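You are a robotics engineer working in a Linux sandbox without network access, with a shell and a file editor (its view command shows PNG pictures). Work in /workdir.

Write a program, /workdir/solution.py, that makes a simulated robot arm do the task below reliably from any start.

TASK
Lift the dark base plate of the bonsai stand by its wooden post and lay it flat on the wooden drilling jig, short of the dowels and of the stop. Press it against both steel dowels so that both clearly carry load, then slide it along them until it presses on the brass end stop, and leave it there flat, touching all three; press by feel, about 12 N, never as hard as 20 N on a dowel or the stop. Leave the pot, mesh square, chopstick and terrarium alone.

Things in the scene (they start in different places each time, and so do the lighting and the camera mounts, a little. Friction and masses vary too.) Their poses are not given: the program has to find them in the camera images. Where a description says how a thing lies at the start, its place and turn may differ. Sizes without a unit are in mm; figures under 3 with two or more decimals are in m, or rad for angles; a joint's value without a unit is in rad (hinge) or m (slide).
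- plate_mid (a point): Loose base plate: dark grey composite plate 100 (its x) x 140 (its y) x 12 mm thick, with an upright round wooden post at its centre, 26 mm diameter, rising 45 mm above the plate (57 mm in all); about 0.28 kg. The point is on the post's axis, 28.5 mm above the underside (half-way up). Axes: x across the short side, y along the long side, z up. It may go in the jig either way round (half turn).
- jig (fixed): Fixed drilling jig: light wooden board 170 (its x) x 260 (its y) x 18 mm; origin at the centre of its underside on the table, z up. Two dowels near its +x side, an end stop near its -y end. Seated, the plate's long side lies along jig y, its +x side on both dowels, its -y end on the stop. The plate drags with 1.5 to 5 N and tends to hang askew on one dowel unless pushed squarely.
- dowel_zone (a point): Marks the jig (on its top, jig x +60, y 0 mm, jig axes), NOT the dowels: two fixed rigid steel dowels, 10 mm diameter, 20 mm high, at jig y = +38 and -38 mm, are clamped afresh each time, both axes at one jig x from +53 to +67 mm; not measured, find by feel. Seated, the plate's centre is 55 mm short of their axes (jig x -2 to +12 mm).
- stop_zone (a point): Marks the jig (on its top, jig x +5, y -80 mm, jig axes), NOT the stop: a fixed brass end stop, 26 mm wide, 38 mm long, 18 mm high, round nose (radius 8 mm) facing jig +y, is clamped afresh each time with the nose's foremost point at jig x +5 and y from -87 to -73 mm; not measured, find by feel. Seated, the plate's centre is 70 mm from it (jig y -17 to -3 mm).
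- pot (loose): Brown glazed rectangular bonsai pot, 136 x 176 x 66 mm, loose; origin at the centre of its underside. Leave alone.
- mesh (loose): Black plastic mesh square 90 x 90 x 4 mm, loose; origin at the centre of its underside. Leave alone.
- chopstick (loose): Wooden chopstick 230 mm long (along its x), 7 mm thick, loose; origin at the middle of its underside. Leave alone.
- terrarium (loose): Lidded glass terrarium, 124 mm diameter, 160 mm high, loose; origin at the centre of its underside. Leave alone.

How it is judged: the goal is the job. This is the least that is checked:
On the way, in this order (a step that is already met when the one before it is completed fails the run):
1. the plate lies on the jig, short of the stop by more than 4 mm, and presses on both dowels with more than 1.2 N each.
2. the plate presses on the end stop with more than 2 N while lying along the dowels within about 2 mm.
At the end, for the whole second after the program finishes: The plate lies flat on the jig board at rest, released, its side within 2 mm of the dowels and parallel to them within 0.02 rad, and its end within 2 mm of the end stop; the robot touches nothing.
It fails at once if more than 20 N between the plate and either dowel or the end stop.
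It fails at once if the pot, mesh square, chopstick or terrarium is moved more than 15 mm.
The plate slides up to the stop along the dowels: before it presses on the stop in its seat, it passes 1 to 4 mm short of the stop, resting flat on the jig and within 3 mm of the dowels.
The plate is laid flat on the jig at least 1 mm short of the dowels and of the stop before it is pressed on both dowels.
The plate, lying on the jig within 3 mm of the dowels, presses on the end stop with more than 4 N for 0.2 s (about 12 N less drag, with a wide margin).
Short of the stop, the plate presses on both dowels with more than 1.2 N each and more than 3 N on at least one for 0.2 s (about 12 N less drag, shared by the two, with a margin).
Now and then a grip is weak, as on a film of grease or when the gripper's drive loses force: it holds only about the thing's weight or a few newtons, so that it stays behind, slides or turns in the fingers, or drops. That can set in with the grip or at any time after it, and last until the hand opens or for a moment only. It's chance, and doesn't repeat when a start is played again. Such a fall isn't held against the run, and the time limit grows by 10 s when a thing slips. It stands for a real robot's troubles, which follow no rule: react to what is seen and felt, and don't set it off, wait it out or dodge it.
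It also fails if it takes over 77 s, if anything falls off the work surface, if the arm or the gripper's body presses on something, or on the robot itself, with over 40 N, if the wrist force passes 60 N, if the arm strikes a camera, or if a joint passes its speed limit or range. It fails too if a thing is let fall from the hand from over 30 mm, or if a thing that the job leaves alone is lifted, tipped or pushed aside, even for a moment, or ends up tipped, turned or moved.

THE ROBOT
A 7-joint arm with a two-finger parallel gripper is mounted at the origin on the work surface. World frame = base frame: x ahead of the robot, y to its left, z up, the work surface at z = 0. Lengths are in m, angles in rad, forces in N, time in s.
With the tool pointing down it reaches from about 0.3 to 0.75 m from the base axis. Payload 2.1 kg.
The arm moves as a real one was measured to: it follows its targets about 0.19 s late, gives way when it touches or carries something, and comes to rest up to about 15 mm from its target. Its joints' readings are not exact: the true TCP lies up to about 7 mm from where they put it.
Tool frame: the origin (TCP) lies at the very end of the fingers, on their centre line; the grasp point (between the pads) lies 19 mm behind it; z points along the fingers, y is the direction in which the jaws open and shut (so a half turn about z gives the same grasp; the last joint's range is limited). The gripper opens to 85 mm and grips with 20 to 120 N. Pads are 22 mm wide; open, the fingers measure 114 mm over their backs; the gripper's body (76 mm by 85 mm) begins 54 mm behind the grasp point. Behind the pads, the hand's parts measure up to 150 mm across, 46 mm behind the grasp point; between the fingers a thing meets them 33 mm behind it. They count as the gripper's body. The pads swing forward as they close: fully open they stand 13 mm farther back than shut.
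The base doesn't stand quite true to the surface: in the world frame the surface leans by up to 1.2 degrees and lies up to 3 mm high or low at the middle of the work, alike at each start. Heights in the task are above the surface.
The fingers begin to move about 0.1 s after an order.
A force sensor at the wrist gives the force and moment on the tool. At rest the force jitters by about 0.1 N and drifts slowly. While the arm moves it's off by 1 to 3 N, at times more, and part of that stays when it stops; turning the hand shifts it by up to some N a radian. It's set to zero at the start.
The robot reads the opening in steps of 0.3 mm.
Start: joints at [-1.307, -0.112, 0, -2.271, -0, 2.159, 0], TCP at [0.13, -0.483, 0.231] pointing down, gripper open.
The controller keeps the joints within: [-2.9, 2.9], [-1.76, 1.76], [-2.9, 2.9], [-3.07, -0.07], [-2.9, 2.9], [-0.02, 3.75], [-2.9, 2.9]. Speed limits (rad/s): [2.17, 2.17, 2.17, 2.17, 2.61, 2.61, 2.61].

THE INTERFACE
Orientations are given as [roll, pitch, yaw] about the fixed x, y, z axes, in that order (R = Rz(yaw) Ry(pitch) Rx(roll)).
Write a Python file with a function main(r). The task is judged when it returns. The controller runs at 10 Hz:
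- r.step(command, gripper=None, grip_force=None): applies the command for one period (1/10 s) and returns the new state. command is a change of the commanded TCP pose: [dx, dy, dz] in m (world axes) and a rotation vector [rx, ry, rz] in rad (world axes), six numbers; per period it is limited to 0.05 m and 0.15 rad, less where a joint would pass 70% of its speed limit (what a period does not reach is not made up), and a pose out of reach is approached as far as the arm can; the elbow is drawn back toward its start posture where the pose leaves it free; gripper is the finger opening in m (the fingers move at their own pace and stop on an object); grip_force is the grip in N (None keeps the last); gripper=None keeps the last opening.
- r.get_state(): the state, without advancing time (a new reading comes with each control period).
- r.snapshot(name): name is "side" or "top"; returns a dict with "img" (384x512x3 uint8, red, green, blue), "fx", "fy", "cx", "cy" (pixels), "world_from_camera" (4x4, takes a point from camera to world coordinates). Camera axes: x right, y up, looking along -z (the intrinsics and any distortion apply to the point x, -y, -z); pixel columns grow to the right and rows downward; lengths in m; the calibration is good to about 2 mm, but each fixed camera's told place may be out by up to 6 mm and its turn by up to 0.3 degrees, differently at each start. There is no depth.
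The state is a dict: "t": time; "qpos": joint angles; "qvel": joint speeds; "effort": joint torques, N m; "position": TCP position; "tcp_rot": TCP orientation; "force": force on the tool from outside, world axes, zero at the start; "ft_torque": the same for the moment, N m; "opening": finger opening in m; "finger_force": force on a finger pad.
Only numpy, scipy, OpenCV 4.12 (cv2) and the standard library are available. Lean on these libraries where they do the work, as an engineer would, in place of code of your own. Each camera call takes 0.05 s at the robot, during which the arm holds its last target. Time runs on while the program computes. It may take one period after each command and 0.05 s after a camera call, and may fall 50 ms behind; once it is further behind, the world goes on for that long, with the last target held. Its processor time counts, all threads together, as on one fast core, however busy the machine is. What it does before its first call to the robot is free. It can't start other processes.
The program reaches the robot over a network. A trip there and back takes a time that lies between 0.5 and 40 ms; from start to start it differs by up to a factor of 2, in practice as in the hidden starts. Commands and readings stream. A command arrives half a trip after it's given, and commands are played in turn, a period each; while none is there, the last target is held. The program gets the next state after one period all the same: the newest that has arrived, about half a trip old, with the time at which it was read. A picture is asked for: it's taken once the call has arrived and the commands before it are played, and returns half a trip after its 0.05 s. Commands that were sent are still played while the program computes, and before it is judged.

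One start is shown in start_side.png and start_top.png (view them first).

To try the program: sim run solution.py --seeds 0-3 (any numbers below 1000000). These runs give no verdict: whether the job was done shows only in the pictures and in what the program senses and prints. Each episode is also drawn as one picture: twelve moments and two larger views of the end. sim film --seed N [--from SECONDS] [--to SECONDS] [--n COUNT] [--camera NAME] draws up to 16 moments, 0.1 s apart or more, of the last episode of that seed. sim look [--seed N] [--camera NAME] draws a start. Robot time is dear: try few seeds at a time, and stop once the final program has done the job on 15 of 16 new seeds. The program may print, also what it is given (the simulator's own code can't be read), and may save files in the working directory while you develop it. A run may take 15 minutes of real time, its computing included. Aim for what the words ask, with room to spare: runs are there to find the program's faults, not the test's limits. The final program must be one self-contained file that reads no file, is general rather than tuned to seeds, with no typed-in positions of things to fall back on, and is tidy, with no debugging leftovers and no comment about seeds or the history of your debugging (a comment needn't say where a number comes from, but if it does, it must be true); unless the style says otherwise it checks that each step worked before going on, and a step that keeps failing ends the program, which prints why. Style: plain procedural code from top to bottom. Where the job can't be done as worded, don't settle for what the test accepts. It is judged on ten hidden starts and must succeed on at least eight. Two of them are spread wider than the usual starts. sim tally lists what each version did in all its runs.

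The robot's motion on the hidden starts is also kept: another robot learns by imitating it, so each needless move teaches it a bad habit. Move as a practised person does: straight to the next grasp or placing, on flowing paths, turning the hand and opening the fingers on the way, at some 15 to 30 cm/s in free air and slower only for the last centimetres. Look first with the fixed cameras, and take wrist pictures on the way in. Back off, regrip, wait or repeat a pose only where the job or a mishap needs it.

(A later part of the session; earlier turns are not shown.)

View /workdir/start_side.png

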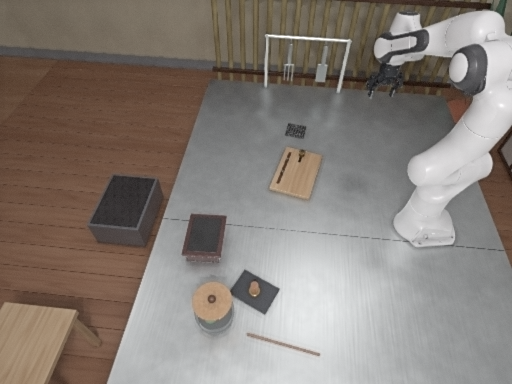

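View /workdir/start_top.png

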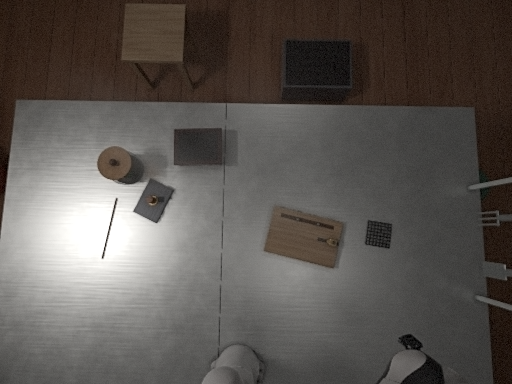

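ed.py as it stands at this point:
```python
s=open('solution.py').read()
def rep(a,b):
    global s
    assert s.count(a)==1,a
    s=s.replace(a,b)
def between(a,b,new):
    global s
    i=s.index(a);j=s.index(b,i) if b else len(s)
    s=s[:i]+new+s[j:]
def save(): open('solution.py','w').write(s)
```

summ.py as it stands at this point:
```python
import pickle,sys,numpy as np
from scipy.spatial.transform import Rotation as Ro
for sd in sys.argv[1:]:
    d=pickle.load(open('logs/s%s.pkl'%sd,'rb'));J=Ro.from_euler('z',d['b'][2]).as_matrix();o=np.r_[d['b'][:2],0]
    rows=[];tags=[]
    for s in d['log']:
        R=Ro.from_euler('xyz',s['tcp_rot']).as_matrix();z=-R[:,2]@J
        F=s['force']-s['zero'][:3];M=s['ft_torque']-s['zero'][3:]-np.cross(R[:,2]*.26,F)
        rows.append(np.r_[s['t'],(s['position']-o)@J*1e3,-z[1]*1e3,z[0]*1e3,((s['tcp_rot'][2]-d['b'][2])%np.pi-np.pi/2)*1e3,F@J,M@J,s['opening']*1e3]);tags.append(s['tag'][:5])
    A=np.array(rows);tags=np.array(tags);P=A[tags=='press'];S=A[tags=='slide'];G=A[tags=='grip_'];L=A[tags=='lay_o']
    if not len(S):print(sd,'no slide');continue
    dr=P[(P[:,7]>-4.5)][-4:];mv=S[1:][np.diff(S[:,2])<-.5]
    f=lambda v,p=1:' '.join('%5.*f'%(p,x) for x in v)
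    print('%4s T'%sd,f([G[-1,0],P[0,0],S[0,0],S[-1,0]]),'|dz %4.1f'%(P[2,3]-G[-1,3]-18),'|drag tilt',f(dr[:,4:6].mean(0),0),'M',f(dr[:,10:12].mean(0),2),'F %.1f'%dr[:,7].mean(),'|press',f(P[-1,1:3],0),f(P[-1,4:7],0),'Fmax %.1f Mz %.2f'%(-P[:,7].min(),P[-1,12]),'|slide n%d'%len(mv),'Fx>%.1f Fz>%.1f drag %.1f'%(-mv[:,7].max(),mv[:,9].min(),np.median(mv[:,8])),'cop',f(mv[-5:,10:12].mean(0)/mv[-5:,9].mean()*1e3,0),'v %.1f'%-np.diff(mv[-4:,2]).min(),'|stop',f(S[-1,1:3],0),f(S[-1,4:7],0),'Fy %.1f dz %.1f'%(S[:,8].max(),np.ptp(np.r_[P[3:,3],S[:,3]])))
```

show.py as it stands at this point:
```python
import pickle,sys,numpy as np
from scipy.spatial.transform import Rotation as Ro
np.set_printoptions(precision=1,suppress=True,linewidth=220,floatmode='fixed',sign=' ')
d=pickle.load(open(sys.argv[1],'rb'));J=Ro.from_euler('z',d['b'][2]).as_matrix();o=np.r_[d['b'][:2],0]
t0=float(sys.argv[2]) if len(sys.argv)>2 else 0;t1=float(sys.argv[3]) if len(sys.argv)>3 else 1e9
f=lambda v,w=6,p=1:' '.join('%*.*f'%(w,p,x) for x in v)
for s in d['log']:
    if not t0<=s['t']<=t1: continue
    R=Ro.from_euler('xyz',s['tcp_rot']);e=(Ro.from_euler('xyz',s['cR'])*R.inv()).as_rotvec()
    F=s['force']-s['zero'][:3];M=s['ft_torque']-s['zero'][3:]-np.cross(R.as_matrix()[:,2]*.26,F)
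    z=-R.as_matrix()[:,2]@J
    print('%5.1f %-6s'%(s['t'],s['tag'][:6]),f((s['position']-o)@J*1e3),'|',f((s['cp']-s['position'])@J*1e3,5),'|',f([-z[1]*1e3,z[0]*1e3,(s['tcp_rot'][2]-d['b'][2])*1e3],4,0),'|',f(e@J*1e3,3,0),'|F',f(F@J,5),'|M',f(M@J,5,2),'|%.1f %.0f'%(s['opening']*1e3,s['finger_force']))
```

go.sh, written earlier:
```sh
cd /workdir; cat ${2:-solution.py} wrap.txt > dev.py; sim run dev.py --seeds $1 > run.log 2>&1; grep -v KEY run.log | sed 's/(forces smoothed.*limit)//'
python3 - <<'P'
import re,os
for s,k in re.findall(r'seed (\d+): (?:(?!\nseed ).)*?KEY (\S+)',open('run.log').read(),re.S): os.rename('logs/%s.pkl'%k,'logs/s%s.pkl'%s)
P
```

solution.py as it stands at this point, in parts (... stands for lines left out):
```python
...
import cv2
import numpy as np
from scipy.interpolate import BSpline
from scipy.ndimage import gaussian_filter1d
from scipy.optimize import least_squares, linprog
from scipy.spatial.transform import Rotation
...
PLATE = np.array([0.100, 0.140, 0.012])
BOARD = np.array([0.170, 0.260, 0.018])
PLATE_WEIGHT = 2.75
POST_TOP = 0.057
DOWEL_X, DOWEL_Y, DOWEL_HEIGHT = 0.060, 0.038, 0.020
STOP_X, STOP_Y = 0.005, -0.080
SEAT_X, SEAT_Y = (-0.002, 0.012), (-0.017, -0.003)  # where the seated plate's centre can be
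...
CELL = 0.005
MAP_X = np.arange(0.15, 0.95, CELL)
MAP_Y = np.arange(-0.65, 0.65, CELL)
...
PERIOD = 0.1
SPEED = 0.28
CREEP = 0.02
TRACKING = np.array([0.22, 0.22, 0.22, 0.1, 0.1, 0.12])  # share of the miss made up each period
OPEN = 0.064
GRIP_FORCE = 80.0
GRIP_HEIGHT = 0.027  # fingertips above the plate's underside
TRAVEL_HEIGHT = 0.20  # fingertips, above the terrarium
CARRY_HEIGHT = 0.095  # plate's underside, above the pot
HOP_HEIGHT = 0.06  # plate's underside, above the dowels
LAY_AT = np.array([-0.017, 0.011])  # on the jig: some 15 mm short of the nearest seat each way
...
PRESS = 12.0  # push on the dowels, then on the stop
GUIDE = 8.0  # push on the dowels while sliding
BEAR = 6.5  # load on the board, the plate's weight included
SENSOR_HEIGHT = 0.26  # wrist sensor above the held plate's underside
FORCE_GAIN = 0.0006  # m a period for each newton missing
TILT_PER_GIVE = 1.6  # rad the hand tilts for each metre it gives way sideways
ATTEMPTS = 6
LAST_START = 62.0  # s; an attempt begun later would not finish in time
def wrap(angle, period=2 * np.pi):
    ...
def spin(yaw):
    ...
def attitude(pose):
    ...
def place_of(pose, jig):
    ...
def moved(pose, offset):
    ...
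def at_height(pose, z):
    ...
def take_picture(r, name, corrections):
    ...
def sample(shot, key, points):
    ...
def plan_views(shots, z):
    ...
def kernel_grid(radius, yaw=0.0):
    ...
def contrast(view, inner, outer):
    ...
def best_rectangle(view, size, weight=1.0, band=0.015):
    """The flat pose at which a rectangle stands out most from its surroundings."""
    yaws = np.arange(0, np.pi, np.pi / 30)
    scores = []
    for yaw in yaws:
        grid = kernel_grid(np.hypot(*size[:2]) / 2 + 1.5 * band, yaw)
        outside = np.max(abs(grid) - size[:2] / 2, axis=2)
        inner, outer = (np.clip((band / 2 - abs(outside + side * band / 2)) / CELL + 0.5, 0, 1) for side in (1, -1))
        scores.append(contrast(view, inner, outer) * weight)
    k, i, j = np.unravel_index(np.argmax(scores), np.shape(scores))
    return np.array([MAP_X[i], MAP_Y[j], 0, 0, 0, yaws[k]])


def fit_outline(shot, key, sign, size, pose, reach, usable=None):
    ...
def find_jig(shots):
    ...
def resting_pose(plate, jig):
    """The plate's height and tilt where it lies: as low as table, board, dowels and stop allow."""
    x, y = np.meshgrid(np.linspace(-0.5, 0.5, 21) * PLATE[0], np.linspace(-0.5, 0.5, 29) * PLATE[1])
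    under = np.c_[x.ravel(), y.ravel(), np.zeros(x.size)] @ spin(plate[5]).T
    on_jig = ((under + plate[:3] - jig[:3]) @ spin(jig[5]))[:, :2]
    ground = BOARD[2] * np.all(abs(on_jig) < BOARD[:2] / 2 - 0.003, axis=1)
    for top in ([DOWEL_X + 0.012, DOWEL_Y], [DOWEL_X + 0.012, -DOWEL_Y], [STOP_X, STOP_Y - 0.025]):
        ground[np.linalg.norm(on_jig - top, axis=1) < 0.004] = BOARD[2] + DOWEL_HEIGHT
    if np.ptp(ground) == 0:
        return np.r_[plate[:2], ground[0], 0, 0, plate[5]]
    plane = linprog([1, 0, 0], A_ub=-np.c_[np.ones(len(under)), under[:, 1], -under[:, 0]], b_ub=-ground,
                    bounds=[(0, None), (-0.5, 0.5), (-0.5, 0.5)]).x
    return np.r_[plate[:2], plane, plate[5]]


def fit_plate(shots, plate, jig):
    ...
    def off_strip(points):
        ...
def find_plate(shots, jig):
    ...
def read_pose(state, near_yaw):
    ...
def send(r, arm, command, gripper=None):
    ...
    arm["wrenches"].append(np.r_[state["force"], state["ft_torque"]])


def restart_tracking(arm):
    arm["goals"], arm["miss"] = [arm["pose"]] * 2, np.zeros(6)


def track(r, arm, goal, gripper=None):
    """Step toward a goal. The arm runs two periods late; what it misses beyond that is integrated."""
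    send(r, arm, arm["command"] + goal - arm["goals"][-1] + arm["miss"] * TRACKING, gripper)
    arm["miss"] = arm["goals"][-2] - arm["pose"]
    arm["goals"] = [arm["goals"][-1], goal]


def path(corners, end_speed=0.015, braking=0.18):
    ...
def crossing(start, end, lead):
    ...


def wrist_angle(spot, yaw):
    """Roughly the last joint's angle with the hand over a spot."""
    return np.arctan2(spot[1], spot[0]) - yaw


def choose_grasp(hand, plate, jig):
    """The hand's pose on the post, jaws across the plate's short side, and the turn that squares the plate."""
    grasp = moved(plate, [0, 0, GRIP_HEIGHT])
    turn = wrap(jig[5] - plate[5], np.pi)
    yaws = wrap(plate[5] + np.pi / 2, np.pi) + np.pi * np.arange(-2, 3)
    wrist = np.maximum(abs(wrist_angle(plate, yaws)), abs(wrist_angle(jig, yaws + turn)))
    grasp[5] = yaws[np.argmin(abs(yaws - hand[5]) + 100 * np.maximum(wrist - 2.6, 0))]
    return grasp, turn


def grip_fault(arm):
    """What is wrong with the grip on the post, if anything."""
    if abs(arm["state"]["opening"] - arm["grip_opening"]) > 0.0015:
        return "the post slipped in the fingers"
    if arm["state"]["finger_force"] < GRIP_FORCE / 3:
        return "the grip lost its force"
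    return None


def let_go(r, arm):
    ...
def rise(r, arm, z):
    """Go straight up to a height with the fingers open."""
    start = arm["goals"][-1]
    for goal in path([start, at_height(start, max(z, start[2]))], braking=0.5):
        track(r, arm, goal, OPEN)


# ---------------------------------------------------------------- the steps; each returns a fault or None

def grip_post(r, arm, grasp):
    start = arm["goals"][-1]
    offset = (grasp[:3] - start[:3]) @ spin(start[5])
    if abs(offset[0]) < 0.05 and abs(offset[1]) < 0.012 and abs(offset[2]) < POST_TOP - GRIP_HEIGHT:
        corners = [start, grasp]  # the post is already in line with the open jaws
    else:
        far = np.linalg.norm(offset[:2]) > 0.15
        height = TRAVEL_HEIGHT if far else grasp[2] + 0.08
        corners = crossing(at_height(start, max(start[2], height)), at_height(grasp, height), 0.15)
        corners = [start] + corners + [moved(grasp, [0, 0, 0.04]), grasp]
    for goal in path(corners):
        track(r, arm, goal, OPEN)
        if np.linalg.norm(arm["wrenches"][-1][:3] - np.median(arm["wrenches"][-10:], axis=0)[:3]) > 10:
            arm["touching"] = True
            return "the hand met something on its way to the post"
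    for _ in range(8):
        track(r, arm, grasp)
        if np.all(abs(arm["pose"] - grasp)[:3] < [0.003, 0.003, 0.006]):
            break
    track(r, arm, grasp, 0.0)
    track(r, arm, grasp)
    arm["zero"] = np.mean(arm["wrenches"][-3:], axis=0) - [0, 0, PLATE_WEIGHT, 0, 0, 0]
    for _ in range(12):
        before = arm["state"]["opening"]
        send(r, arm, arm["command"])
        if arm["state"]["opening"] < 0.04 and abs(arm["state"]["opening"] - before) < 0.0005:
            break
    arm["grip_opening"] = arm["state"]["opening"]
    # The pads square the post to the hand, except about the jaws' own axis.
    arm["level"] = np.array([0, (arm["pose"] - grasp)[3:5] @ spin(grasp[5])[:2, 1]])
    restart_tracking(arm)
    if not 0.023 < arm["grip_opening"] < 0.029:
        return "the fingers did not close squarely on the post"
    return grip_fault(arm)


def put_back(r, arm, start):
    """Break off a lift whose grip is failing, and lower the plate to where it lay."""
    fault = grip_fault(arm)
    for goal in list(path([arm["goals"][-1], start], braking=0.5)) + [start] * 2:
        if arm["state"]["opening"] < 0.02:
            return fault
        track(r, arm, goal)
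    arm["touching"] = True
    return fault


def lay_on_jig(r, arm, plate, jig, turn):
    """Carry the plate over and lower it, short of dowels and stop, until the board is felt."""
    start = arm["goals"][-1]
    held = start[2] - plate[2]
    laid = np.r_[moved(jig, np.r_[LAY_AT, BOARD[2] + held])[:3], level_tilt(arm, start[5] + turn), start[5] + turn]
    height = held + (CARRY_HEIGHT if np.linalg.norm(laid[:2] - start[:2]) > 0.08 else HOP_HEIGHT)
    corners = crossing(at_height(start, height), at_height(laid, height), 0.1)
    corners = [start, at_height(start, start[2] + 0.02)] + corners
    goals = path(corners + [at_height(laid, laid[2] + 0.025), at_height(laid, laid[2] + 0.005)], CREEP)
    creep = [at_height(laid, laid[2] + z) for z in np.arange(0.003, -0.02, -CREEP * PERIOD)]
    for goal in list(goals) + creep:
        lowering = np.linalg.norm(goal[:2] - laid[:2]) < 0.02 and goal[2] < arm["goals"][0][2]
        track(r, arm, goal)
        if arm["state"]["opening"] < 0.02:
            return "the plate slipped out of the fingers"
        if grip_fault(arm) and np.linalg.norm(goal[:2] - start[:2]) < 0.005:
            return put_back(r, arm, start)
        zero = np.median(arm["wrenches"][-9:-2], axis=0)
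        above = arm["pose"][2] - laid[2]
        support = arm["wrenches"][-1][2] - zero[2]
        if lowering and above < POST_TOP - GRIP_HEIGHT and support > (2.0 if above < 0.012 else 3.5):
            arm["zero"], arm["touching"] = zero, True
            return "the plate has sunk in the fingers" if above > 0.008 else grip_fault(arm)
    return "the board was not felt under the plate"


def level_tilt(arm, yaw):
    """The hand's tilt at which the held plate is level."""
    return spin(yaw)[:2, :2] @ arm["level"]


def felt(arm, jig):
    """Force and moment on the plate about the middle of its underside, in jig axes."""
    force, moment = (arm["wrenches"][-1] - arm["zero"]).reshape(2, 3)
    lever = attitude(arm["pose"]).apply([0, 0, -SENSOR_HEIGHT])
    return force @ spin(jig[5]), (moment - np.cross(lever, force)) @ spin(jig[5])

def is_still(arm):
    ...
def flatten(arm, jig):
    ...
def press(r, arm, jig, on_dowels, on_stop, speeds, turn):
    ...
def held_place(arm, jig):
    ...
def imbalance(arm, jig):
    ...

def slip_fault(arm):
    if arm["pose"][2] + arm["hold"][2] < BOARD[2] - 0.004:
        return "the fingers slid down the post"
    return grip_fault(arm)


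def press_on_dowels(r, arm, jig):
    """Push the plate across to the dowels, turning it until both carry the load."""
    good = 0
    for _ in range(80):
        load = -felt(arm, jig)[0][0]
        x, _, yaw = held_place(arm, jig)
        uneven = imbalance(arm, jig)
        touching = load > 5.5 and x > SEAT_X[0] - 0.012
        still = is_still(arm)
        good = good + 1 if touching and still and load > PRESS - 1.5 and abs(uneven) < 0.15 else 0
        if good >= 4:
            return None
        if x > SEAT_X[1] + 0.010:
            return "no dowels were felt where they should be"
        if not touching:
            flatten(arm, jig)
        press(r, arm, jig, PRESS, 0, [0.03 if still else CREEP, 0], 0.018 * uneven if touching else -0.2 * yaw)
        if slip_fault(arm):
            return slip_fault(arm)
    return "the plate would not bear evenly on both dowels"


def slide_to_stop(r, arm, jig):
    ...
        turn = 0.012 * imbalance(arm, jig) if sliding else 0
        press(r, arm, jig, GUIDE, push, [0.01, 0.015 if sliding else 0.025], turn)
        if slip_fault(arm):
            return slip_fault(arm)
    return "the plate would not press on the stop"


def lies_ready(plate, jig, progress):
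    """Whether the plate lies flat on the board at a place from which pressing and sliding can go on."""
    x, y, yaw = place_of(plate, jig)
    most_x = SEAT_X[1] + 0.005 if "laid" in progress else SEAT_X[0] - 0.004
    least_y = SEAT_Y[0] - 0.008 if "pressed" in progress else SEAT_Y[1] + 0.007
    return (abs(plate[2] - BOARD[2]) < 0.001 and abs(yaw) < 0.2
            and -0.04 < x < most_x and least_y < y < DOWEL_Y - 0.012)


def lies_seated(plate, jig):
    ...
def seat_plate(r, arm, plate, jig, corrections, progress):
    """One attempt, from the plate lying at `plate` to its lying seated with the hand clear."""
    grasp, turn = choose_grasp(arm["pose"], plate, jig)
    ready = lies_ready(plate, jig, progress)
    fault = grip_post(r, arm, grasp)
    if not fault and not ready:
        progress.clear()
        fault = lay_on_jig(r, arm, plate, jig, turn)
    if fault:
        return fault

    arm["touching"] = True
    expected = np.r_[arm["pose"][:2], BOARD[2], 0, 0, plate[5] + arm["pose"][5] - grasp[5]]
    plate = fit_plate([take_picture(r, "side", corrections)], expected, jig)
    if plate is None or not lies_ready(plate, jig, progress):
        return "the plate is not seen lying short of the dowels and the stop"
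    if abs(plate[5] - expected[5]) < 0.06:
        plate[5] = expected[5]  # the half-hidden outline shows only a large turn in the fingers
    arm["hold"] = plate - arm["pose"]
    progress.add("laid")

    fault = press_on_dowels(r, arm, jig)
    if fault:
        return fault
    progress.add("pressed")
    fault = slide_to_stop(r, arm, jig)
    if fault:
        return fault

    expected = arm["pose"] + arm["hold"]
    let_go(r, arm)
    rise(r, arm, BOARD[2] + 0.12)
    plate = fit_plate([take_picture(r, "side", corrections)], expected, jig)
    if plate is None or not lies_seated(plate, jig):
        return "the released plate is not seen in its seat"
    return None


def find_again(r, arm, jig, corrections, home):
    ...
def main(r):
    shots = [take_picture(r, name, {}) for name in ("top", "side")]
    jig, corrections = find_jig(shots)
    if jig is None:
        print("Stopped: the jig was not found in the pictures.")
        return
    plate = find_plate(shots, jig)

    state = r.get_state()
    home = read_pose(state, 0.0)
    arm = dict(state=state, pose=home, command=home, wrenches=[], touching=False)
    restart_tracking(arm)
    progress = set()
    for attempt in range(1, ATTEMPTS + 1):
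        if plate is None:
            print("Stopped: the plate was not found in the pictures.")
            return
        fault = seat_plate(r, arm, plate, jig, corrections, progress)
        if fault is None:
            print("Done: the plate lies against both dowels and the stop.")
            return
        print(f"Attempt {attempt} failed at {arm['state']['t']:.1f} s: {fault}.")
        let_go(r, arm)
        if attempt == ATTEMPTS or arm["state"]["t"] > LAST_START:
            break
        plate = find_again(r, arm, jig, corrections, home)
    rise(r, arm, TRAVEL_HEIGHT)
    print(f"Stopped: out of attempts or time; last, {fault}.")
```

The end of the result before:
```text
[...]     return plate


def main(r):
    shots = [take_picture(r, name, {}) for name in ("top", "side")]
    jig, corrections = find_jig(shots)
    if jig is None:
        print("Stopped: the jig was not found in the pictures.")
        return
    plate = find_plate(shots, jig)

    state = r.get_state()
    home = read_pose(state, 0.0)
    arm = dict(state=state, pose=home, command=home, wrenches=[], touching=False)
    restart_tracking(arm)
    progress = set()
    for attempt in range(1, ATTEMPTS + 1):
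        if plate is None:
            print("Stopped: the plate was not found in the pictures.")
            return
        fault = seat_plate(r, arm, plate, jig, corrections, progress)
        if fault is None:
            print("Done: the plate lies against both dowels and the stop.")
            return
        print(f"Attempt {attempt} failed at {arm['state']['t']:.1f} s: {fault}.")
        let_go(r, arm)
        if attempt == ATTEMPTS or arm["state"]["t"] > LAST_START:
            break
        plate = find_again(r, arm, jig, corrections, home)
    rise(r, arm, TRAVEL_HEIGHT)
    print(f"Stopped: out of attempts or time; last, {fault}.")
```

```bash
cd /workdir; python3 - <<'E'
from ed import *
between("def choose_grasp","    wrist = np.maximum",'''def choose_grasp(arm, plate, jig):
    """The hand's pose on the post, and the turn that then squares the plate to the jig."""
    grasp = moved(plate, [0, 0, GRIP_HEIGHT])
    turn = wrap(jig[5] - plate[5], np.pi)
    yaws = wrap(plate[5] + arm["jaw_turn"], np.pi) + np.pi * np.arange(-2, 3)
''')
rep("abs(yaws - hand[5])",'abs(yaws - arm["pose"][5])')
rep('choose_grasp(arm["pose"], plate, jig)','choose_grasp(arm, plate, jig)')
rep('''        return "the fingers did not close squarely''','''        arm["jaw_turn"] += np.pi / 2  # closing the other way takes up the miss
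        return "the fingers did not close squarely''')
rep('''    arm = dict(state=state, pose=home, command=home, wrenches=[], touching=False)
''','''    arm = dict(state=state, pose=home, command=home, wrenches=[], touching=False,
               jaw_turn=np.pi / 2)  # the jaws close across the plate's short side
''')
blk='''def level_tilt(arm, yaw):
    """The hand's tilt at which the held plate is level."""
    return spin(yaw)[:2, :2] @ arm["level"]


'''
rep(blk,"");rep("def grip_fault(",blk+"def grip_fault(")
rep('''    return "the board was not felt''','''    arm["touching"] = True
    return "the board was not felt''')
# helpers for feeling get their own section, ahead of the steps
import ed
i=ed.s.index("def felt(");j=ed.s.index("def press_on_dowels(");feel=ed.s[i:j];ed.s=ed.s[:i]+ed.s[j:]
rep("# ---------------------------------------------------------------- the steps; each returns a fault or None\n\n","# ---------------------------------------------------------------- feeling\n\n"+feel+"# ---------------------------------------------------------------- the steps; each returns a fault or None\n\n")
rep("def lies_ready(","# ---------------------------------------------------------------- the job\n\ndef lies_ready(")
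rep('''def grip_post(r, arm, grasp):
''','''def grip_post(r, arm, grasp):
    """Bring the open hand down round the post and close it."""
''')
rep('''def track(r, arm, goal, gripper=None):''','''def track(r, arm, goal, gripper=None):''')
rep('''        inner, outer = (np.clip((band / 2 - abs(outside + side * band / 2)) / CELL + 0.5, 0, 1) for side in (1, -1))
''','''        inner, outer = (np.clip((band / 2 - abs(outside + shift)) / CELL + 0.5, 0, 1)
                        for shift in (band / 2, -band / 2))
''')
rep('''    laid = np.r_[moved(jig, np.r_[LAY_AT, BOARD[2] + held])[:3], level_tilt(arm, start[5] + turn), start[5] + turn]
''','''    yaw = start[5] + turn
    laid = np.r_[moved(jig, np.r_[LAY_AT, BOARD[2] + held])[:3], level_tilt(arm, yaw), yaw]
''')
rep('''    for top in ([DOWEL_X''','''    # Dowels and stop count only where the plate is surely over them, wherever they are clamped.
    for top in ([DOWEL_X''')
save()
E
# test 1: aim biased 17 mm along the pads (fixed in the world); test 2: lift-off slip + first re-look blinded
cat solution.py > t1.py; cat >> t1.py <<'E'

_cg=choose_grasp;_b=[]
def choose_grasp(arm,plate,jig):
    g,t=_cg(arm,plate,jig)
    if not _b:_b.append(spin(g[5])[:,0]*0.016)
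    if plate[2]<0.01:g[:3]+=_b[0]
    return g,t
E
bash go.sh 14 t1.py
cat solution.py > t2.py; cat >> t2.py <<'E'

_fp=find_plate;_n=[]
def find_plate(shots,jig):
    _n.append(1)
    return None if len(_n)==2 else _fp(shots,jig)
E
sed "s/COND/'lay_on_jig' in names and arm['pose'][2]>0.031/; s/LEN/2/g; s/0.034/0.027/" wrap_inj.txt > wrap.txt; bash go.sh 15 t2.py; cp wrap0.txt wrap.txt; python3 summ.py 14 15; python3 show.py logs/s15.pkl 5 9.5; sim film --seed 15 --from 5 --to 16 --n 16
```

```text
seed 14: ran (22.52 s, 0.31 s of it while the program computed)
  peaks : {'wrist_N': 15.46, 'joint_speed': 0.37}
  printed:
    Attempt 1 failed at 5.7 s: the fingers did not close squarely on the post.
    Done: the plate lies against both dowels and the stop.
seed 14 drawn, picture: /workdir/pics/film_43_14.png
1 run
seed 15: ran (26.27 s, 0.33 s of it while the program computed)
  peaks : {'wrist_N': 18.56, 'joint_speed': 0.43}
  printed:
    inject at 5.7417 -0.14122725696638125 0.26338725575648947
    Attempt 1 failed at 6.1 s: the plate slipped out of the fingers.
    Done: the plate lies against both dowels and the stop.
seed 15 drawn, picture: /workdir/pics/film_44_15.png
1 run
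  14 T   9.5  13.8  16.6  19.6 |dz -3.3 |drag tilt    -4    -4 M  0.58  0.07 F -2.1 |press     6     9    11     6 -1549 Fmax 12.1 Mz -0.08 |slide n16 Fx>7.3 Fz>5.8 drag 3.4 cop    21    11 v 1.9 |stop     6   -17     6    12 -1548 Fy 11.6 dz 1.1
  15 T  14.6  17.9  20.4  23.3 |dz -0.2 |drag tilt   -13    -7 M -0.17  0.18 F -1.9 |press    13    13   -17     9   -12 Fmax 12.0 Mz -0.18 |slide n12 Fx>7.5 Fz>7.3 drag 4.3 cop    12     5 v 2.7 |stop    13   -10   -21    10   -14 Fy 12.1 dz 0.9
  5.0 grip_p -145.2  258.8   22.9 |   1.4   2.4   3.8 |   -0    9 -1969 |   8 -12  -1 |F   0.9  -0.2   3.9 |M -0.03 -0.09  0.11 |37.0 0
  5.1 grip_p -143.8  258.9   23.4 |  -0.0   2.4   3.3 |   -1    5 -1970 |   9  -7  -0 |F   0.7   0.3   2.7 |M  0.04 -0.00  0.01 |24.2 79
  5.2 grip_p -143.6  259.1   23.9 |  -0.3   2.1   2.8 |   -2    3 -1972 |  10  -6   3 |F  -0.4  -0.4   0.2 |M  0.10 -0.02  0.01 |24.2 79
  5.3 lay_on -144.0  259.1   23.4 |   0.2   2.1   6.5 |   -4    4 -1974 |  11  -6   4 |F   0.1  -0.5   3.3 |M  0.06 -0.12 -0.01 |24.2 79
  5.4 lay_on -144.1  259.3   23.5 |   0.3   1.9  14.3 |   -3    5 -1975 |  11  -7   5 |F  -0.2  -0.5   1.4 |M  0.12 -0.12 -0.01 |24.2 79
  5.5 lay_on -144.1  260.3   24.5 |   0.5   0.9  26.1 |    1    7 -1976 |   7 -10   7 |F  -0.4  -0.5   0.0 |M  0.13 -0.07 -0.00 |24.2 79
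  5.6 lay_on -142.6  262.5   28.8 |  -0.9  -1.6  39.6 |   10    4 -1977 |  -3  -8   8 |F  -0.2   0.4  -0.7 |M -0.05 -0.08 -0.00 |24.2 78
  5.7 lay_on -141.2  263.4   38.1 |  -2.4  -3.4  53.7 |   15    4 -1977 |  -8  -7   9 |F  -0.1   0.0  -1.2 |M  0.02 -0.02 -0.01 |24.2 78
  5.8 lay_on -140.1  262.5   53.8 |   0.9 -13.1  63.3 |   12    6 -1977 |  -7 -10  25 |F  -0.9  -0.9  -1.7 |M  0.26 -0.19 -0.01 |24.2 78
  5.9 lay_on -136.8  259.3   76.5 |   8.4 -33.2  51.7 |    7    5 -1970 |  -4  -9  54 |F  -1.2   0.6   1.0 |M -0.01 -0.19 -0.02 |27.1 0
  6.0 lay_on -129.1  248.8  102.1 |  11.6 -47.0  28.5 |    3   -5 -1947 |  -1  -0  70 |F  -1.2   2.3   4.3 |M -0.41 -0.23 -0.02 |27.1 0
  6.1 lay_on -118.1  229.5  121.8 |  10.9 -51.8  10.6 |   -1  -17 -1916 |   1  13  76 |F  -0.7   1.0   4.6 |M -0.17 -0.09 -0.01 |15.0 0
  6.2 let_go -106.4  205.0  131.7 |  -0.9 -27.4   0.7 |   -2  -24 -1883 |   3  20  43 |F   0.9  -0.8   5.5 |M  0.14  0.29  0.02 |0.7 0
  6.3 let_go  -98.1  183.8  133.6 |  -9.2  -6.1  -1.2 |   -3  -25 -1865 |   4  21  25 |F   0.5  -1.9   3.8 |M  0.24  0.10  0.02 |12.4 0
  6.4 let_go  -96.4  174.6  132.0 | -10.9   3.1   0.4 |   -4  -21 -1858 |   5  17  18 |F   0.0  -1.8   3.2 |M  0.30  0.06  0.01 |27.5 0
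  6.5 let_go  -97.8  174.0  130.8 |  -9.4   3.7   1.6 |   -5  -19 -1853 |   6  15  13 |F  -0.3  -0.5   2.9 |M  0.08  0.02 -0.00 |42.5 0
  6.6 let_go  -99.3  176.0  130.4 |  -8.0   1.6   2.0 |   -5  -18 -1848 |   7  14   8 |F  -0.3  -0.2   2.7 |M  0.09  0.03 -0.00 |57.2 0
  6.8 find_a -100.2  178.2  130.4 |  -7.0  -0.6   5.7 |   -5  -18 -1843 |   7  13   3 |F  -0.4   0.0   2.7 |M  0.01 -0.01 -0.00 |64.1 0
  6.9 find_a -100.2  178.3  130.4 |  -6.9  -1.5  14.0 |   -5  -18 -1843 |   6  14   1 |F  -0.2  -0.1   2.9 |M  0.05  0.04  0.00 |64.1 0
  7.0 find_a -100.4  177.4  131.8 |  -7.1  -2.7  25.7 |   -5  -17 -1844 |   7  13  -1 |F  -0.5  -0.1   2.6 |M  0.05 -0.05  0.01 |64.1 0
  7.1 find_a -101.2  175.5  137.1 |  -7.4  -5.8  38.2 |   -8  -14 -1848 |   9  10  -9 |F  -0.1   0.2   2.0 |M -0.02  0.07 -0.00 |64.1 0
  7.2 find_a -101.6  172.5  148.6 | -10.4 -15.2  46.5 |  -10  -10 -1856 |  12   6 -30 |F   0.4   0.2   1.5 |M  0.03  0.16  0.00 |64.1 0
  7.3 find_a -101.8  166.3  165.7 | -16.7 -32.0  41.5 |  -13   -8 -1872 |  15   3 -69 |F  -0.4   0.5   2.8 |M  0.04 -0.06  0.01 |64.1 0
  7.4 find_a -103.2  153.8  184.7 | -22.9 -45.3  25.7 |  -13   -7 -1900 |  17   2 -101 |F   0.4   1.0   2.8 |M -0.08  0.14  0.00 |64.1 0
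  7.5 find_a -105.5  134.2  200.7 | -28.3 -51.4  12.5 |  -11   -9 -1941 |  17   4 -121 |F   0.3   1.2   3.9 |M -0.18  0.06  0.01 |64.1 0
  7.6 find_a -110.5  108.6  209.3 | -31.8 -52.6   5.6 |   -8  -10 -1994 |  14   5 -130 |F   0.4  -0.0   4.0 |M  0.05  0.11  0.01 |64.1 0
  7.7 find_a -118.2   80.9  212.3 | -32.9 -51.9   2.8 |   -2   -7 -2053 |   8   3 -133 |F  -0.2  -0.2   3.0 |M  0.02 -0.03  0.01 |64.1 0
  7.8 find_a -127.5   53.7  212.5 | -32.3 -51.4   2.3 |    7   -4 -2116 |  -1   0 -133 |F   0.1  -0.7   3.1 |M  0.13  0.04  0.01 |64.1 0
  7.9 find_a -137.2   27.0  212.0 | -30.7 -51.4   2.9 |   14   -2 -2179 |  -9  -1 -134 |F   0.5  -1.6   3.4 |M  0.36  0.18  0.02 |64.1 0
  8.0 find_a -146.6    0.1  211.6 | -28.8 -51.1   3.8 |   16   -3 -2241 | -13  -1 -135 |F  -0.8   0.2   3.3 |M -0.10 -0.16  0.00 |64.1 0
  8.1 find_a -155.6  -26.8  211.7 | -27.1 -50.6   4.5 |   16   -4 -2303 | -15  -0 -135 |F  -1.6   0.1   3.1 |M -0.09 -0.39  0.01 |64.1 0
  8.2 find_a -164.1  -53.5  212.4 | -25.7 -50.2   4.9 |   15   -7 -2366 | -15   2 -135 |F  -0.1  -0.4   3.7 |M  0.03  0.02  0.01 |64.1 0
  8.3 find_a -172.2  -80.1  213.7 | -24.7 -49.9   5.0 |   12  -10 -2428 | -14   5 -136 |F  -0.8  -0.6   2.4 |M  0.11 -0.16  0.01 |64.1 0
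  8.4 find_a -180.0 -106.6  215.2 | -24.0 -49.5   4.8 |   10  -13 -2491 | -13   9 -136 |F  -0.2  -1.2   2.7 |M  0.25 -0.01  0.01 |64.1 0
  8.5 find_a -188.2 -132.6  216.2 | -23.2 -49.6   5.1 |    7  -16 -2553 | -11  13 -136 |F   0.6  -1.0   3.7 |M  0.19  0.18  0.02 |64.1 0
  8.6 find_a -197.9 -157.6  216.2 | -21.1 -50.5   6.5 |    6  -17 -2615 | -11  15 -136 |F  -0.8  -0.4   2.3 |M  0.05 -0.15  0.02 |64.1 0
  8.7 find_a -207.6 -182.1  217.7 | -19.0 -52.2   6.6 |    4  -22 -2677 |  -9  21 -137 |F  -0.1  -0.7   2.3 |M  0.15  0.03  0.03 |64.1 0
  8.8 find_a -216.5 -206.7  220.8 | -17.5 -54.2   5.2 |    0  -28 -2739 |  -6  29 -137 |F  -0.3  -1.5   1.7 |M  0.36  0.02  0.03 |64.1 0
  8.9 find_a -224.7 -231.6  224.1 | -16.4 -56.2   3.2 |   -3  -33 -2801 |  -3  37 -137 |F  -0.7  -1.1   3.8 |M  0.28 -0.06  0.03 |64.1 0
  9.0 find_a -232.6 -257.0  227.1 | -15.7 -58.0   1.1 |   -6  -36 -2863 |   0  43 -138 |F  -0.2  -0.7   2.9 |M  0.17  0.06  0.03 |64.1 0
  9.1 find_a -240.4 -283.1  229.4 | -15.3 -59.4  -0.7 |   -9  -35 3358 |   4  46 -138 |F   0.4  -0.2   3.4 |M  0.06  0.22  0.03 |64.1 0
  9.2 find_a -248.4 -310.0  231.0 | -14.5 -59.6  -2.0 |  -14  -31 3297 |   9  45 -139 |F  -1.2  -1.1   2.9 |M  0.29 -0.22  0.04 |64.1 0
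  9.3 find_a -256.9 -337.7  232.0 | -12.2 -55.5  -3.0 |  -20  -23 3237 |  15  40 -132 |F   0.2  -1.0   3.4 |M  0.28  0.10  0.03 |64.1 0
  9.4 find_a -265.5 -365.0  232.5 |  -8.4 -46.9  -3.5 |  -27  -13 3181 |  24  32 -119 |F  -1.1  -1.4   2.9 |M  0.34 -0.21  0.04 |64.1 0
  9.5 find_a -272.3 -389.0  232.3 |  -4.7 -36.7  -3.4 |  -31   -5 3130 |  29  26 -101 |F  -0.9  -1.2   3.0 |M  0.27 -0.18  0.04 |64.1 0
picture: /workdir/pics/part_0_15.png
```

View /workdir/pics/part_0_15.png

```bash
cd /workdir; python3 show.py logs/s15.pkl 19.6 23.8; python3 show.py logs/s14.pkl 5 9.8
```

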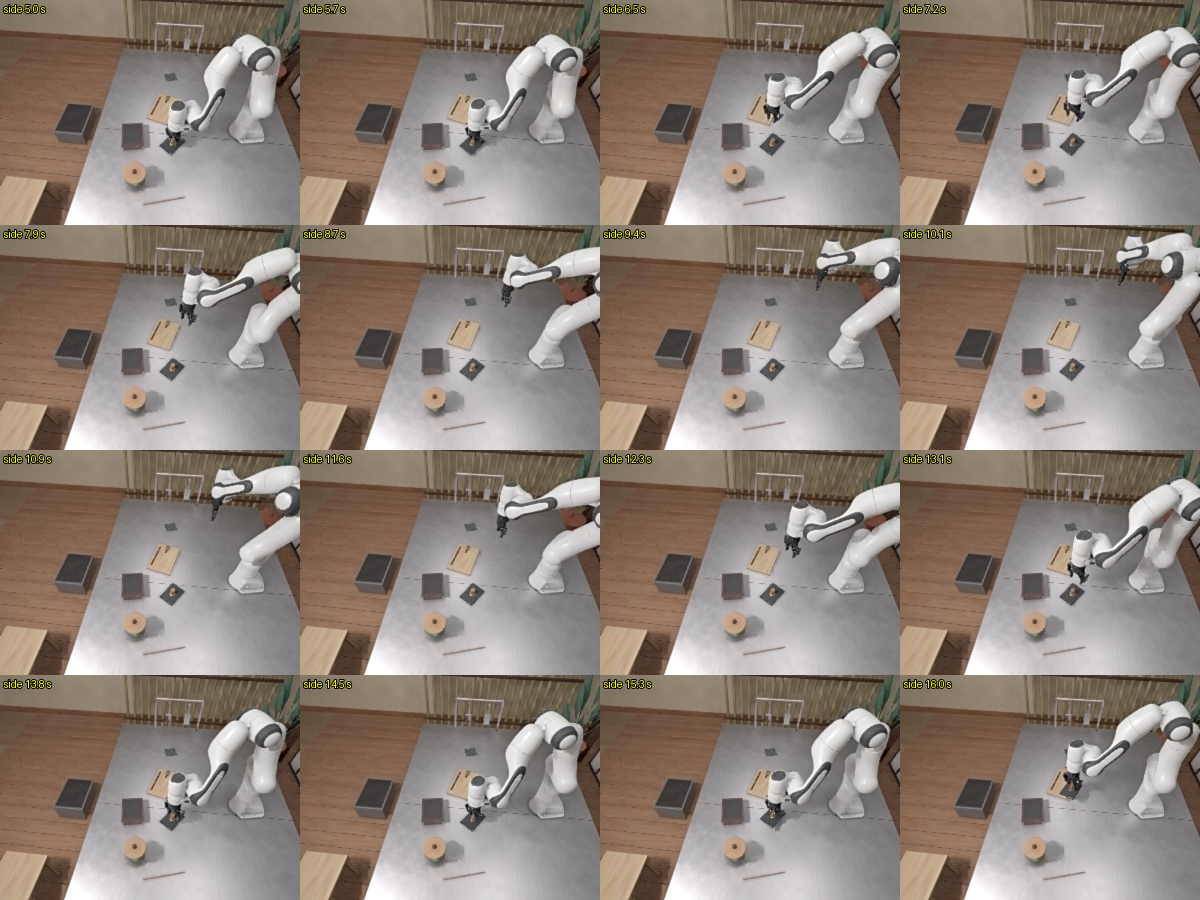

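```text
 19.6 press_   13.0   13.2   44.9 |  16.1  -0.8  -7.8 |  -17    9 -1580 | -10 -13  -1 |F  -7.1  -0.2   8.4 |M -0.11 -0.10 -0.23 |24.2 80
 19.7 press_   13.1   13.2   45.0 |  18.9  -0.8  -7.9 |  -17    9 -1582 |  -9 -19  -2 |F  -8.1  -0.3   9.0 |M -0.07 -0.04 -0.19 |24.2 80
 19.8 press_   13.2   13.2   45.0 |  21.2  -0.8  -7.9 |  -18    9 -1583 |  -8 -24  -2 |F  -9.3  -0.4   9.5 |M -0.05 -0.05 -0.15 |24.2 80
 19.9 press_   13.2   13.2   45.0 |  22.7  -0.8  -7.9 |  -18    9 -1583 |  -8 -28  -1 |F -10.2  -0.4   9.9 |M -0.05 -0.03 -0.14 |24.2 80
 20.0 press_   13.3   13.2   45.0 |  23.8  -0.8  -7.9 |  -18    9 -1583 |  -7 -32   0 |F -10.7  -0.5  10.1 |M -0.02 -0.00 -0.14 |24.2 80
 20.1 press_   13.3   13.2   45.0 |  24.6  -0.8  -7.9 |  -17    9 -1583 |  -7 -35   1 |F -11.3  -0.2  10.5 |M -0.10 -0.00 -0.15 |24.2 80
 20.2 press_   13.3   13.2   45.0 |  25.0  -0.8  -7.9 |  -17    9 -1583 |  -8 -37   1 |F -11.7  -0.3  11.1 |M -0.07  0.02 -0.17 |24.2 80
 20.3 press_   13.3   13.2   45.0 |  25.2  -0.8  -7.9 |  -17    9 -1583 |  -8 -39   2 |F -12.0  -0.2  11.5 |M -0.08  0.01 -0.18 |24.2 80
 20.4 slide_   13.3   13.2   45.0 |  24.2  -3.3  -7.9 |  -17    9 -1583 |  -9 -39   2 |F -12.4  -0.1  11.9 |M -0.06 -0.04 -0.18 |24.2 80
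 20.5 slide_   13.3   13.1   45.0 |  23.2  -5.8  -7.9 |  -17    9 -1583 | -11 -39   2 |F -12.6   0.9  12.3 |M -0.07 -0.05 -0.18 |24.2 80
 20.6 slide_   13.3   13.1   45.0 |  22.2  -8.2  -7.9 |  -17    9 -1583 | -14 -39   2 |F -12.4   1.9  12.8 |M -0.07  0.01 -0.20 |24.2 80
 20.7 slide_   13.3   13.0   45.0 |  21.2 -10.6  -7.9 |  -17    9 -1582 | -17 -38   1 |F -12.8   2.8  12.8 |M -0.04 -0.08 -0.22 |24.2 80
 20.8 slide_   13.3   12.9   45.0 |  20.2 -13.1  -7.9 |  -18    9 -1582 | -19 -37   1 |F -12.7   4.0  12.9 |M -0.08 -0.05 -0.21 |24.2 80
 20.9 slide_   13.3   12.8   45.0 |  19.2 -15.4  -7.9 |  -19    9 -1582 | -21 -36   0 |F -12.7   4.4  12.8 |M -0.02 -0.01 -0.22 |24.2 80
 21.0 slide_   13.3   12.1   45.0 |  18.2 -17.3  -7.9 |  -20    9 -1581 | -23 -35   0 |F -13.1   4.8  12.7 |M -0.01 -0.02 -0.23 |24.2 80
 21.1 slide_   13.3   10.9   45.0 |  17.2 -17.5  -6.9 |  -22    9 -1581 | -22 -33  -2 |F -13.2   4.7  13.1 |M  0.12  0.02 -0.21 |24.2 80
 21.2 slide_   13.3    9.4   44.9 |  16.2 -17.5  -5.8 |  -23    9 -1582 | -20 -32  -3 |F -13.4   4.8  14.1 |M  0.15  0.01 -0.17 |24.2 80
 21.3 slide_   13.3    8.0   44.9 |  15.2 -17.6  -4.8 |  -24    9 -1583 | -18 -30  -3 |F -13.0   4.9  13.5 |M  0.12 -0.03 -0.11 |24.2 80
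 21.4 slide_   13.3    6.3   44.9 |  14.2 -17.5  -3.8 |  -24    9 -1585 | -16 -29  -2 |F -12.1   4.7  12.5 |M  0.12  0.03 -0.03 |24.2 80
 21.5 slide_   13.3    4.3   44.9 |  13.2 -17.0  -2.8 |  -25    9 -1588 | -13 -28   1 |F -11.7   4.5  11.8 |M  0.13 -0.01  0.08 |24.2 80
 21.6 slide_   13.2    2.1   44.9 |  12.3 -16.3  -1.8 |  -25   10 -1591 | -11 -26   5 |F -10.9   4.1  11.1 |M  0.18  0.02  0.19 |24.2 80
 21.7 slide_   13.2    0.0   44.9 |  11.3 -15.7  -0.8 |  -25   10 -1593 |  -8 -25   8 |F -10.3   3.7  10.1 |M  0.22  0.01  0.23 |24.2 80
 21.8 slide_   13.2   -2.3   44.9 |  10.3 -14.9   0.2 |  -24   10 -1592 |  -5 -24   9 |F  -9.8   3.8   9.2 |M  0.11 -0.00  0.18 |24.2 80
 21.9 slide_   13.2   -4.8   44.9 |   9.3 -13.8   1.2 |  -24   10 -1591 |  -3 -22   9 |F  -9.1   3.5   8.6 |M  0.07  0.01  0.14 |24.2 80
 22.0 slide_   13.1   -7.5   44.9 |   8.7 -12.6   2.2 |  -23   10 -1590 |  -1 -21   9 |F  -8.1   3.0   7.7 |M  0.12  0.12  0.12 |24.2 79
 22.1 slide_   13.1   -9.0   44.9 |   8.7 -12.6   2.9 |  -22   10 -1589 |  -0 -20   8 |F  -7.5   3.1   7.3 |M -0.00  0.07  0.05 |24.2 79
 22.2 slide_   13.1   -9.1   44.9 |   9.0 -14.0   3.4 |  -20   10 -1588 |  -1 -19   6 |F  -7.3   4.8   6.8 |M  0.11  0.09  0.01 |24.2 79
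 22.3 slide_   13.1   -9.1   44.9 |   9.4 -16.5   3.4 |  -19   10 -1588 |  -5 -19   6 |F  -7.4   5.8   6.6 |M  0.03  0.08 -0.01 |24.2 79
 22.4 slide_   13.1   -9.2   44.9 |   9.7 -19.0   3.4 |  -19   10 -1588 | -10 -19   6 |F  -7.3   6.7   6.7 |M  0.02  0.14 -0.00 |24.2 79
 22.5 slide_   13.1   -9.2   44.9 |  10.1 -21.4   3.4 |  -19   10 -1588 | -14 -19   6 |F  -7.6   7.4   6.7 |M -0.02  0.09  0.01 |24.2 79
 22.6 slide_   13.1   -9.3   44.9 |  10.4 -23.9   3.4 |  -19   10 -1588 | -18 -19   6 |F  -7.5   8.2   6.6 |M -0.02  0.11  0.02 |24.2 79
 22.7 slide_   13.1   -9.3   45.0 |  10.7 -26.1   3.3 |  -19   10 -1588 | -22 -19   6 |F  -7.6   8.7   6.8 |M  0.03  0.11  0.01 |24.2 79
 22.8 slide_   13.1   -9.3   45.0 |  10.9 -28.0   3.3 |  -19   10 -1588 | -25 -19   6 |F  -7.8   9.6   6.8 |M -0.00  0.09  0.02 |24.2 79
 22.9 slide_   13.1   -9.4   45.0 |  11.0 -29.4   3.3 |  -19   10 -1588 | -29 -20   6 |F  -7.7  10.0   6.9 |M  0.01  0.14  0.02 |24.2 79
 23.0 slide_   13.1   -9.4   45.0 |  11.2 -30.6   3.3 |  -19   10 -1588 | -31 -20   6 |F  -7.9  10.8   7.1 |M  0.02  0.13 -0.02 |24.2 79
 23.1 slide_   13.2   -9.5   45.0 |  11.3 -31.2   3.3 |  -20   10 -1587 | -33 -20   5 |F  -8.1  11.8   7.0 |M  0.04  0.13 -0.06 |24.2 79
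 23.2 slide_   13.2   -9.5   45.0 |  11.2 -31.3   3.3 |  -20   10 -1586 | -33 -20   4 |F  -8.2  11.9   7.2 |M  0.08  0.14 -0.10 |24.2 79
 23.3 slide_   13.2   -9.6   45.0 |  11.1 -31.3   3.3 |  -21   10 -1585 | -34 -20   3 |F  -8.4  12.1   7.2 |M  0.07  0.09 -0.13 |24.2 79
 23.4 let_go   13.2   -9.5   45.0 |   8.3 -23.5   2.5 |  -21   10 -1584 | -25 -15   2 |F  -8.3  11.6   7.1 |M  0.03  0.12 -0.16 |24.2 79
 23.5 let_go   13.1   -9.3   45.0 |   5.0 -14.3   1.5 |  -21   10 -1584 | -15  -9   0 |F  -7.4   8.3   6.2 |M  0.09  0.09 -0.16 |24.2 79
 23.6 let_go   13.0   -9.1   44.9 |   2.4  -6.7   0.7 |  -21   10 -1584 |  -7  -4  -1 |F  -5.4   5.0   5.1 |M -0.01  0.06 -0.15 |24.2 79
 23.7 let_go   12.9   -8.9   44.9 |   0.8  -2.2   0.3 |  -21   10 -1583 |  -2  -1  -1 |F  -4.8   2.1   5.9 |M  0.01 -0.01 -0.14 |24.2 79
  5.0 grip_p  129.2  563.0   33.9 |  -3.1  -1.1  -9.1 |    8   13 -118 |  -9 -18  -6 |F  -0.1   0.1  -0.4 |M -0.13 -0.05 -0.00 |64.1 0
  5.1 grip_p  128.3  561.9   30.2 |  -3.0  -0.5  -5.5 |    5   11 -118 |  -7 -18  -7 |F   0.9   0.1   0.1 |M -0.13  0.20 -0.01 |64.1 0
  5.2 grip_p  127.5  560.8   27.8 |  -2.9   0.2  -3.3 |    1    9 -117 |  -4 -16  -8 |F   0.2  -0.3   0.1 |M -0.04  0.05 -0.01 |64.1 0
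  5.3 grip_p  127.2  560.0   26.5 |  -3.2   0.9  -2.1 |   -2    6 -116 |  -1 -15 -10 |F   0.2   0.2  -0.1 |M -0.14  0.05 -0.01 |53.3 0
  5.4 grip_p  127.3  559.5   25.6 |  -3.2   1.4  -1.2 |   -5    4 -115 |   3 -13 -11 |F  -0.3  -0.2   2.5 |M  0.09 -0.07  0.01 |38.3 0
  5.5 grip_p  127.5  559.0   24.9 |  -3.4   1.9  -0.6 |   -8    2 -114 |   5 -11 -11 |F  -5.6  -0.8  20.6 |M  0.27  0.37  0.11 |23.5 37
  5.6 grip_p  127.9  559.0   25.4 |  -3.9   1.9  -1.0 |  -10   -1 -114 |   8  -8 -12 |F  -0.9  -0.6   5.5 |M  0.28  0.03  0.03 |22.2 76
  5.7 grip_p  128.0  559.0   25.4 |  -4.0   1.9  -1.0 |  -11   -1 -116 |   9  -7  -9 |F  -1.3  -0.7   5.7 |M  0.33  0.00  0.08 |22.2 76
  5.8 let_go  128.1  559.0   25.4 |  -4.0   1.9  -1.1 |  -12   -2 -119 |  10  -7  -7 |F  -1.0  -0.7   5.6 |M  0.35  0.05  0.09 |22.2 76
  5.9 let_go  127.8  558.9   24.9 |  -3.7   2.0  -0.5 |  -13   -1 -121 |  11  -7  -4 |F  -0.2   0.2   2.5 |M -0.00 -0.04  0.01 |33.0 0
  6.0 let_go  127.6  558.8   24.4 |  -3.6   2.2  -0.1 |  -14   -1 -124 |  12  -7  -1 |F  -0.3  -0.2   3.0 |M  0.10 -0.05  0.01 |47.7 0
  6.3 grip_p  127.5  559.2   23.8 |  -3.4   1.7   0.6 |  -15   -2 -129 |  13  -7  15 |F  -0.1   0.2   2.7 |M  0.01 -0.02  0.00 |64.1 0
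  6.4 grip_p  127.5  559.2   23.7 |  -3.4   1.7   0.8 |  -16   -2 -126 |  13  -7  40 |F  -0.2  -0.0   2.8 |M  0.06 -0.03 -0.01 |64.1 0
  6.5 grip_p  127.5  559.1   23.6 |  -3.5   1.8   1.2 |  -15   -2 -113 |  14  -6  70 |F  -0.1   0.2   2.8 |M -0.00 -0.01 -0.00 |64.1 0
  6.6 grip_p  127.5  559.1   23.5 |  -3.6   1.8   1.5 |  -15   -2  -86 |  14  -6 101 |F  -0.3  -0.2   2.8 |M  0.09 -0.07 -0.01 |64.1 0
  6.7 grip_p  127.5  559.1   23.6 |  -3.7   1.8   1.8 |  -15   -2  -44 |  15  -6 133 |F   0.0   0.3   3.0 |M -0.04  0.02 -0.01 |64.1 0
  6.8 grip_p  127.6  559.1   23.6 |  -3.9   1.9   2.2 |  -15   -2   12 |  15  -5 165 |F   0.0   0.3   1.8 |M -0.04  0.02 -0.01 |64.1 0
  6.9 grip_p  127.6  559.1   23.6 |  -4.1   2.0   2.6 |  -15   -2   83 |  16  -5 186 |F  -0.4   0.0   2.2 |M  0.03 -0.09 -0.00 |64.1 0
  7.0 grip_p  127.6  559.2   23.6 |  -4.3   2.0   3.0 |  -15   -2  165 |  17  -5 196 |F  -0.9   0.4   2.9 |M -0.08 -0.22  0.00 |64.1 0
  7.1 grip_p  127.4  559.9   23.7 |  -4.4   1.5   3.3 |  -14   -2  251 |  17  -5 202 |F  -0.5   0.1   2.6 |M -0.00 -0.14  0.00 |64.1 0
  7.2 grip_p  127.2  561.0   24.1 |  -4.4   0.4   3.4 |  -11   -1  340 |  15  -6 205 |F   0.1  -0.4   2.7 |M  0.12  0.02 -0.00 |64.1 0
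  7.3 grip_p  127.1  561.8   24.5 |  -4.5  -0.6   3.4 |   -7   -0  430 |  13  -7 208 |F  -0.0  -0.1   3.0 |M  0.02 -0.02 -0.01 |64.1 0
  7.4 grip_p  127.2  562.3   24.9 |  -4.9  -1.4   3.3 |   -4    0  521 |  10  -8 211 |F  -0.0   0.1   2.7 |M -0.04 -0.03  0.01 |64.1 0
  7.5 grip_p  127.2  562.6   25.3 |  -5.2  -2.1   3.2 |   -0    1  612 |   7  -9 209 |F   0.0  -0.0   3.2 |M -0.03 -0.02  0.00 |64.1 0
  7.6 grip_p  127.0  562.6   25.5 |  -5.3  -2.6   3.2 |    3    2  702 |   4 -10 203 |F  -0.3   0.4   2.3 |M -0.14 -0.12  0.00 |64.1 0
  7.7 grip_p  126.8  562.5   25.6 |  -5.4  -3.0   3.3 |    5    3  790 |   2 -12 194 |F   0.3   0.3   2.4 |M -0.14  0.03  0.01 |64.1 0
  7.8 grip_p  126.5  562.2   25.6 |  -5.4  -3.0   3.5 |    5    3  873 |   1 -12 183 |F  -0.6   0.3   2.9 |M -0.15 -0.22  0.00 |64.1 0
  7.9 grip_p  126.2  561.8   25.6 |  -5.3  -3.0   3.8 |    5    4  951 |   1 -13 171 |F  -0.2   0.3   3.1 |M -0.15 -0.11 -0.00 |64.1 0
  8.0 grip_p  125.9  561.5   25.7 |  -5.1  -2.9   3.9 |    5    4 1024 |   0 -13 159 |F   0.6   0.6   2.7 |M -0.22  0.08  0.00 |64.1 0
  8.1 grip_p  125.6  561.2   25.8 |  -5.0  -2.7   3.9 |    5    3 1091 |   0 -13 147 |F   0.1   0.6   2.7 |M -0.22 -0.05  0.01 |64.1 0
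  8.2 grip_p  125.4  561.0   26.1 |  -4.8  -2.6   3.9 |    4    3 1153 |   0 -13 134 |F   0.5   0.5   2.6 |M -0.21  0.06  0.01 |64.1 0
  8.3 grip_p  125.2  560.9   26.4 |  -4.7  -2.5   3.8 |    4    3 1208 |   0 -13 121 |F  -0.3   0.2   3.1 |M -0.12 -0.15 -0.00 |64.1 0
  8.4 grip_p  125.0  560.8   26.6 |  -4.6  -2.4   3.6 |    4    3 1258 |   0 -13 109 |F  -0.6   0.2   2.6 |M -0.12 -0.25  0.01 |64.1 0
  8.5 grip_p  124.9  560.8   26.9 |  -4.5  -2.2   3.5 |    4    2 1301 |   0 -13  96 |F   0.1   0.4   3.0 |M -0.17 -0.06  0.01 |64.1 0
  8.6 grip_p  124.9  560.7   27.0 |  -4.3  -2.1   3.3 |    4    2 1340 |  -0 -13  83 |F  -0.1   0.3   2.5 |M -0.13 -0.11  0.00 |64.1 0
  8.7 grip_p  124.8  560.7   27.2 |  -4.2  -2.0   3.2 |    4    2 1372 |  -0 -13  69 |F   0.1   0.5   2.9 |M -0.19 -0.06  0.01 |64.1 0
  8.8 grip_p  124.8  560.6   27.2 |  -4.1  -1.8   3.1 |    4    2 1399 |  -0 -13  56 |F  -0.0   0.3   2.8 |M -0.14 -0.10  0.01 |64.1 0
  8.9 grip_p  124.8  560.5   27.2 |  -4.1  -1.6   3.0 |    3    2 1419 |  -0 -13  43 |F  -0.1   0.4   2.6 |M -0.14 -0.14 -0.00 |64.1 0
  9.0 grip_p  124.9  560.1   27.1 |  -4.2  -1.0   3.1 |    2    1 1435 |   1 -13  27 |F   0.2   0.3   2.6 |M -0.13 -0.04  0.00 |64.1 0
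  9.1 grip_p  125.2  559.6   27.0 |  -4.4  -0.3   3.2 |   -1    0 1444 |   3 -12  17 |F  -0.1   0.6   2.6 |M -0.19 -0.10  0.00 |64.1 0
  9.2 grip_p  125.4  559.3   26.8 |  -4.6   0.3   3.4 |   -4   -1 1448 |   6 -10  11 |F   0.0   0.4   2.6 |M -0.15 -0.09 -0.00 |53.3 0
  9.3 grip_p  125.2  559.5   26.8 |  -4.4   0.1   3.4 |   -6   -3 1451 |   9  -9   9 |F  -1.1   0.2   3.9 |M -0.01 -0.05 -0.00 |38.3 0
  9.4 grip_p  125.1  559.9   27.4 |  -4.4  -0.3   2.8 |   -8   -4 1452 |  10  -7   7 |F  -1.6  -0.3   4.5 |M -0.02 -0.62 -0.04 |24.2 79
  9.5 grip_p  125.1  559.6   27.6 |  -4.3  -0.0   2.6 |   -9   -5 1453 |  12  -6   7 |F  -1.4   0.1   3.9 |M  0.06 -0.37  0.04 |24.2 79
  9.6 lay_on  125.2  559.6   27.5 |  -4.4   0.0   5.9 |   -9   -6 1453 |  12  -6   6 |F  -0.9   0.1   3.3 |M  0.02 -0.27  0.00 |24.2 79
  9.7 lay_on  125.2  559.6   27.6 |  -4.4   0.0  13.9 |   -9   -6 1453 |  12  -6   6 |F   0.1   0.2   1.2 |M  0.02 -0.20  0.01 |24.2 79
  9.8 lay_on  125.4  559.7   28.2 |  -4.6  -0.1  26.3 |   -7   -6 1453 |  10  -6   6 |F  -0.5  -0.1  -1.0 |M  0.02 -0.10  0.00 |24.2 79
```

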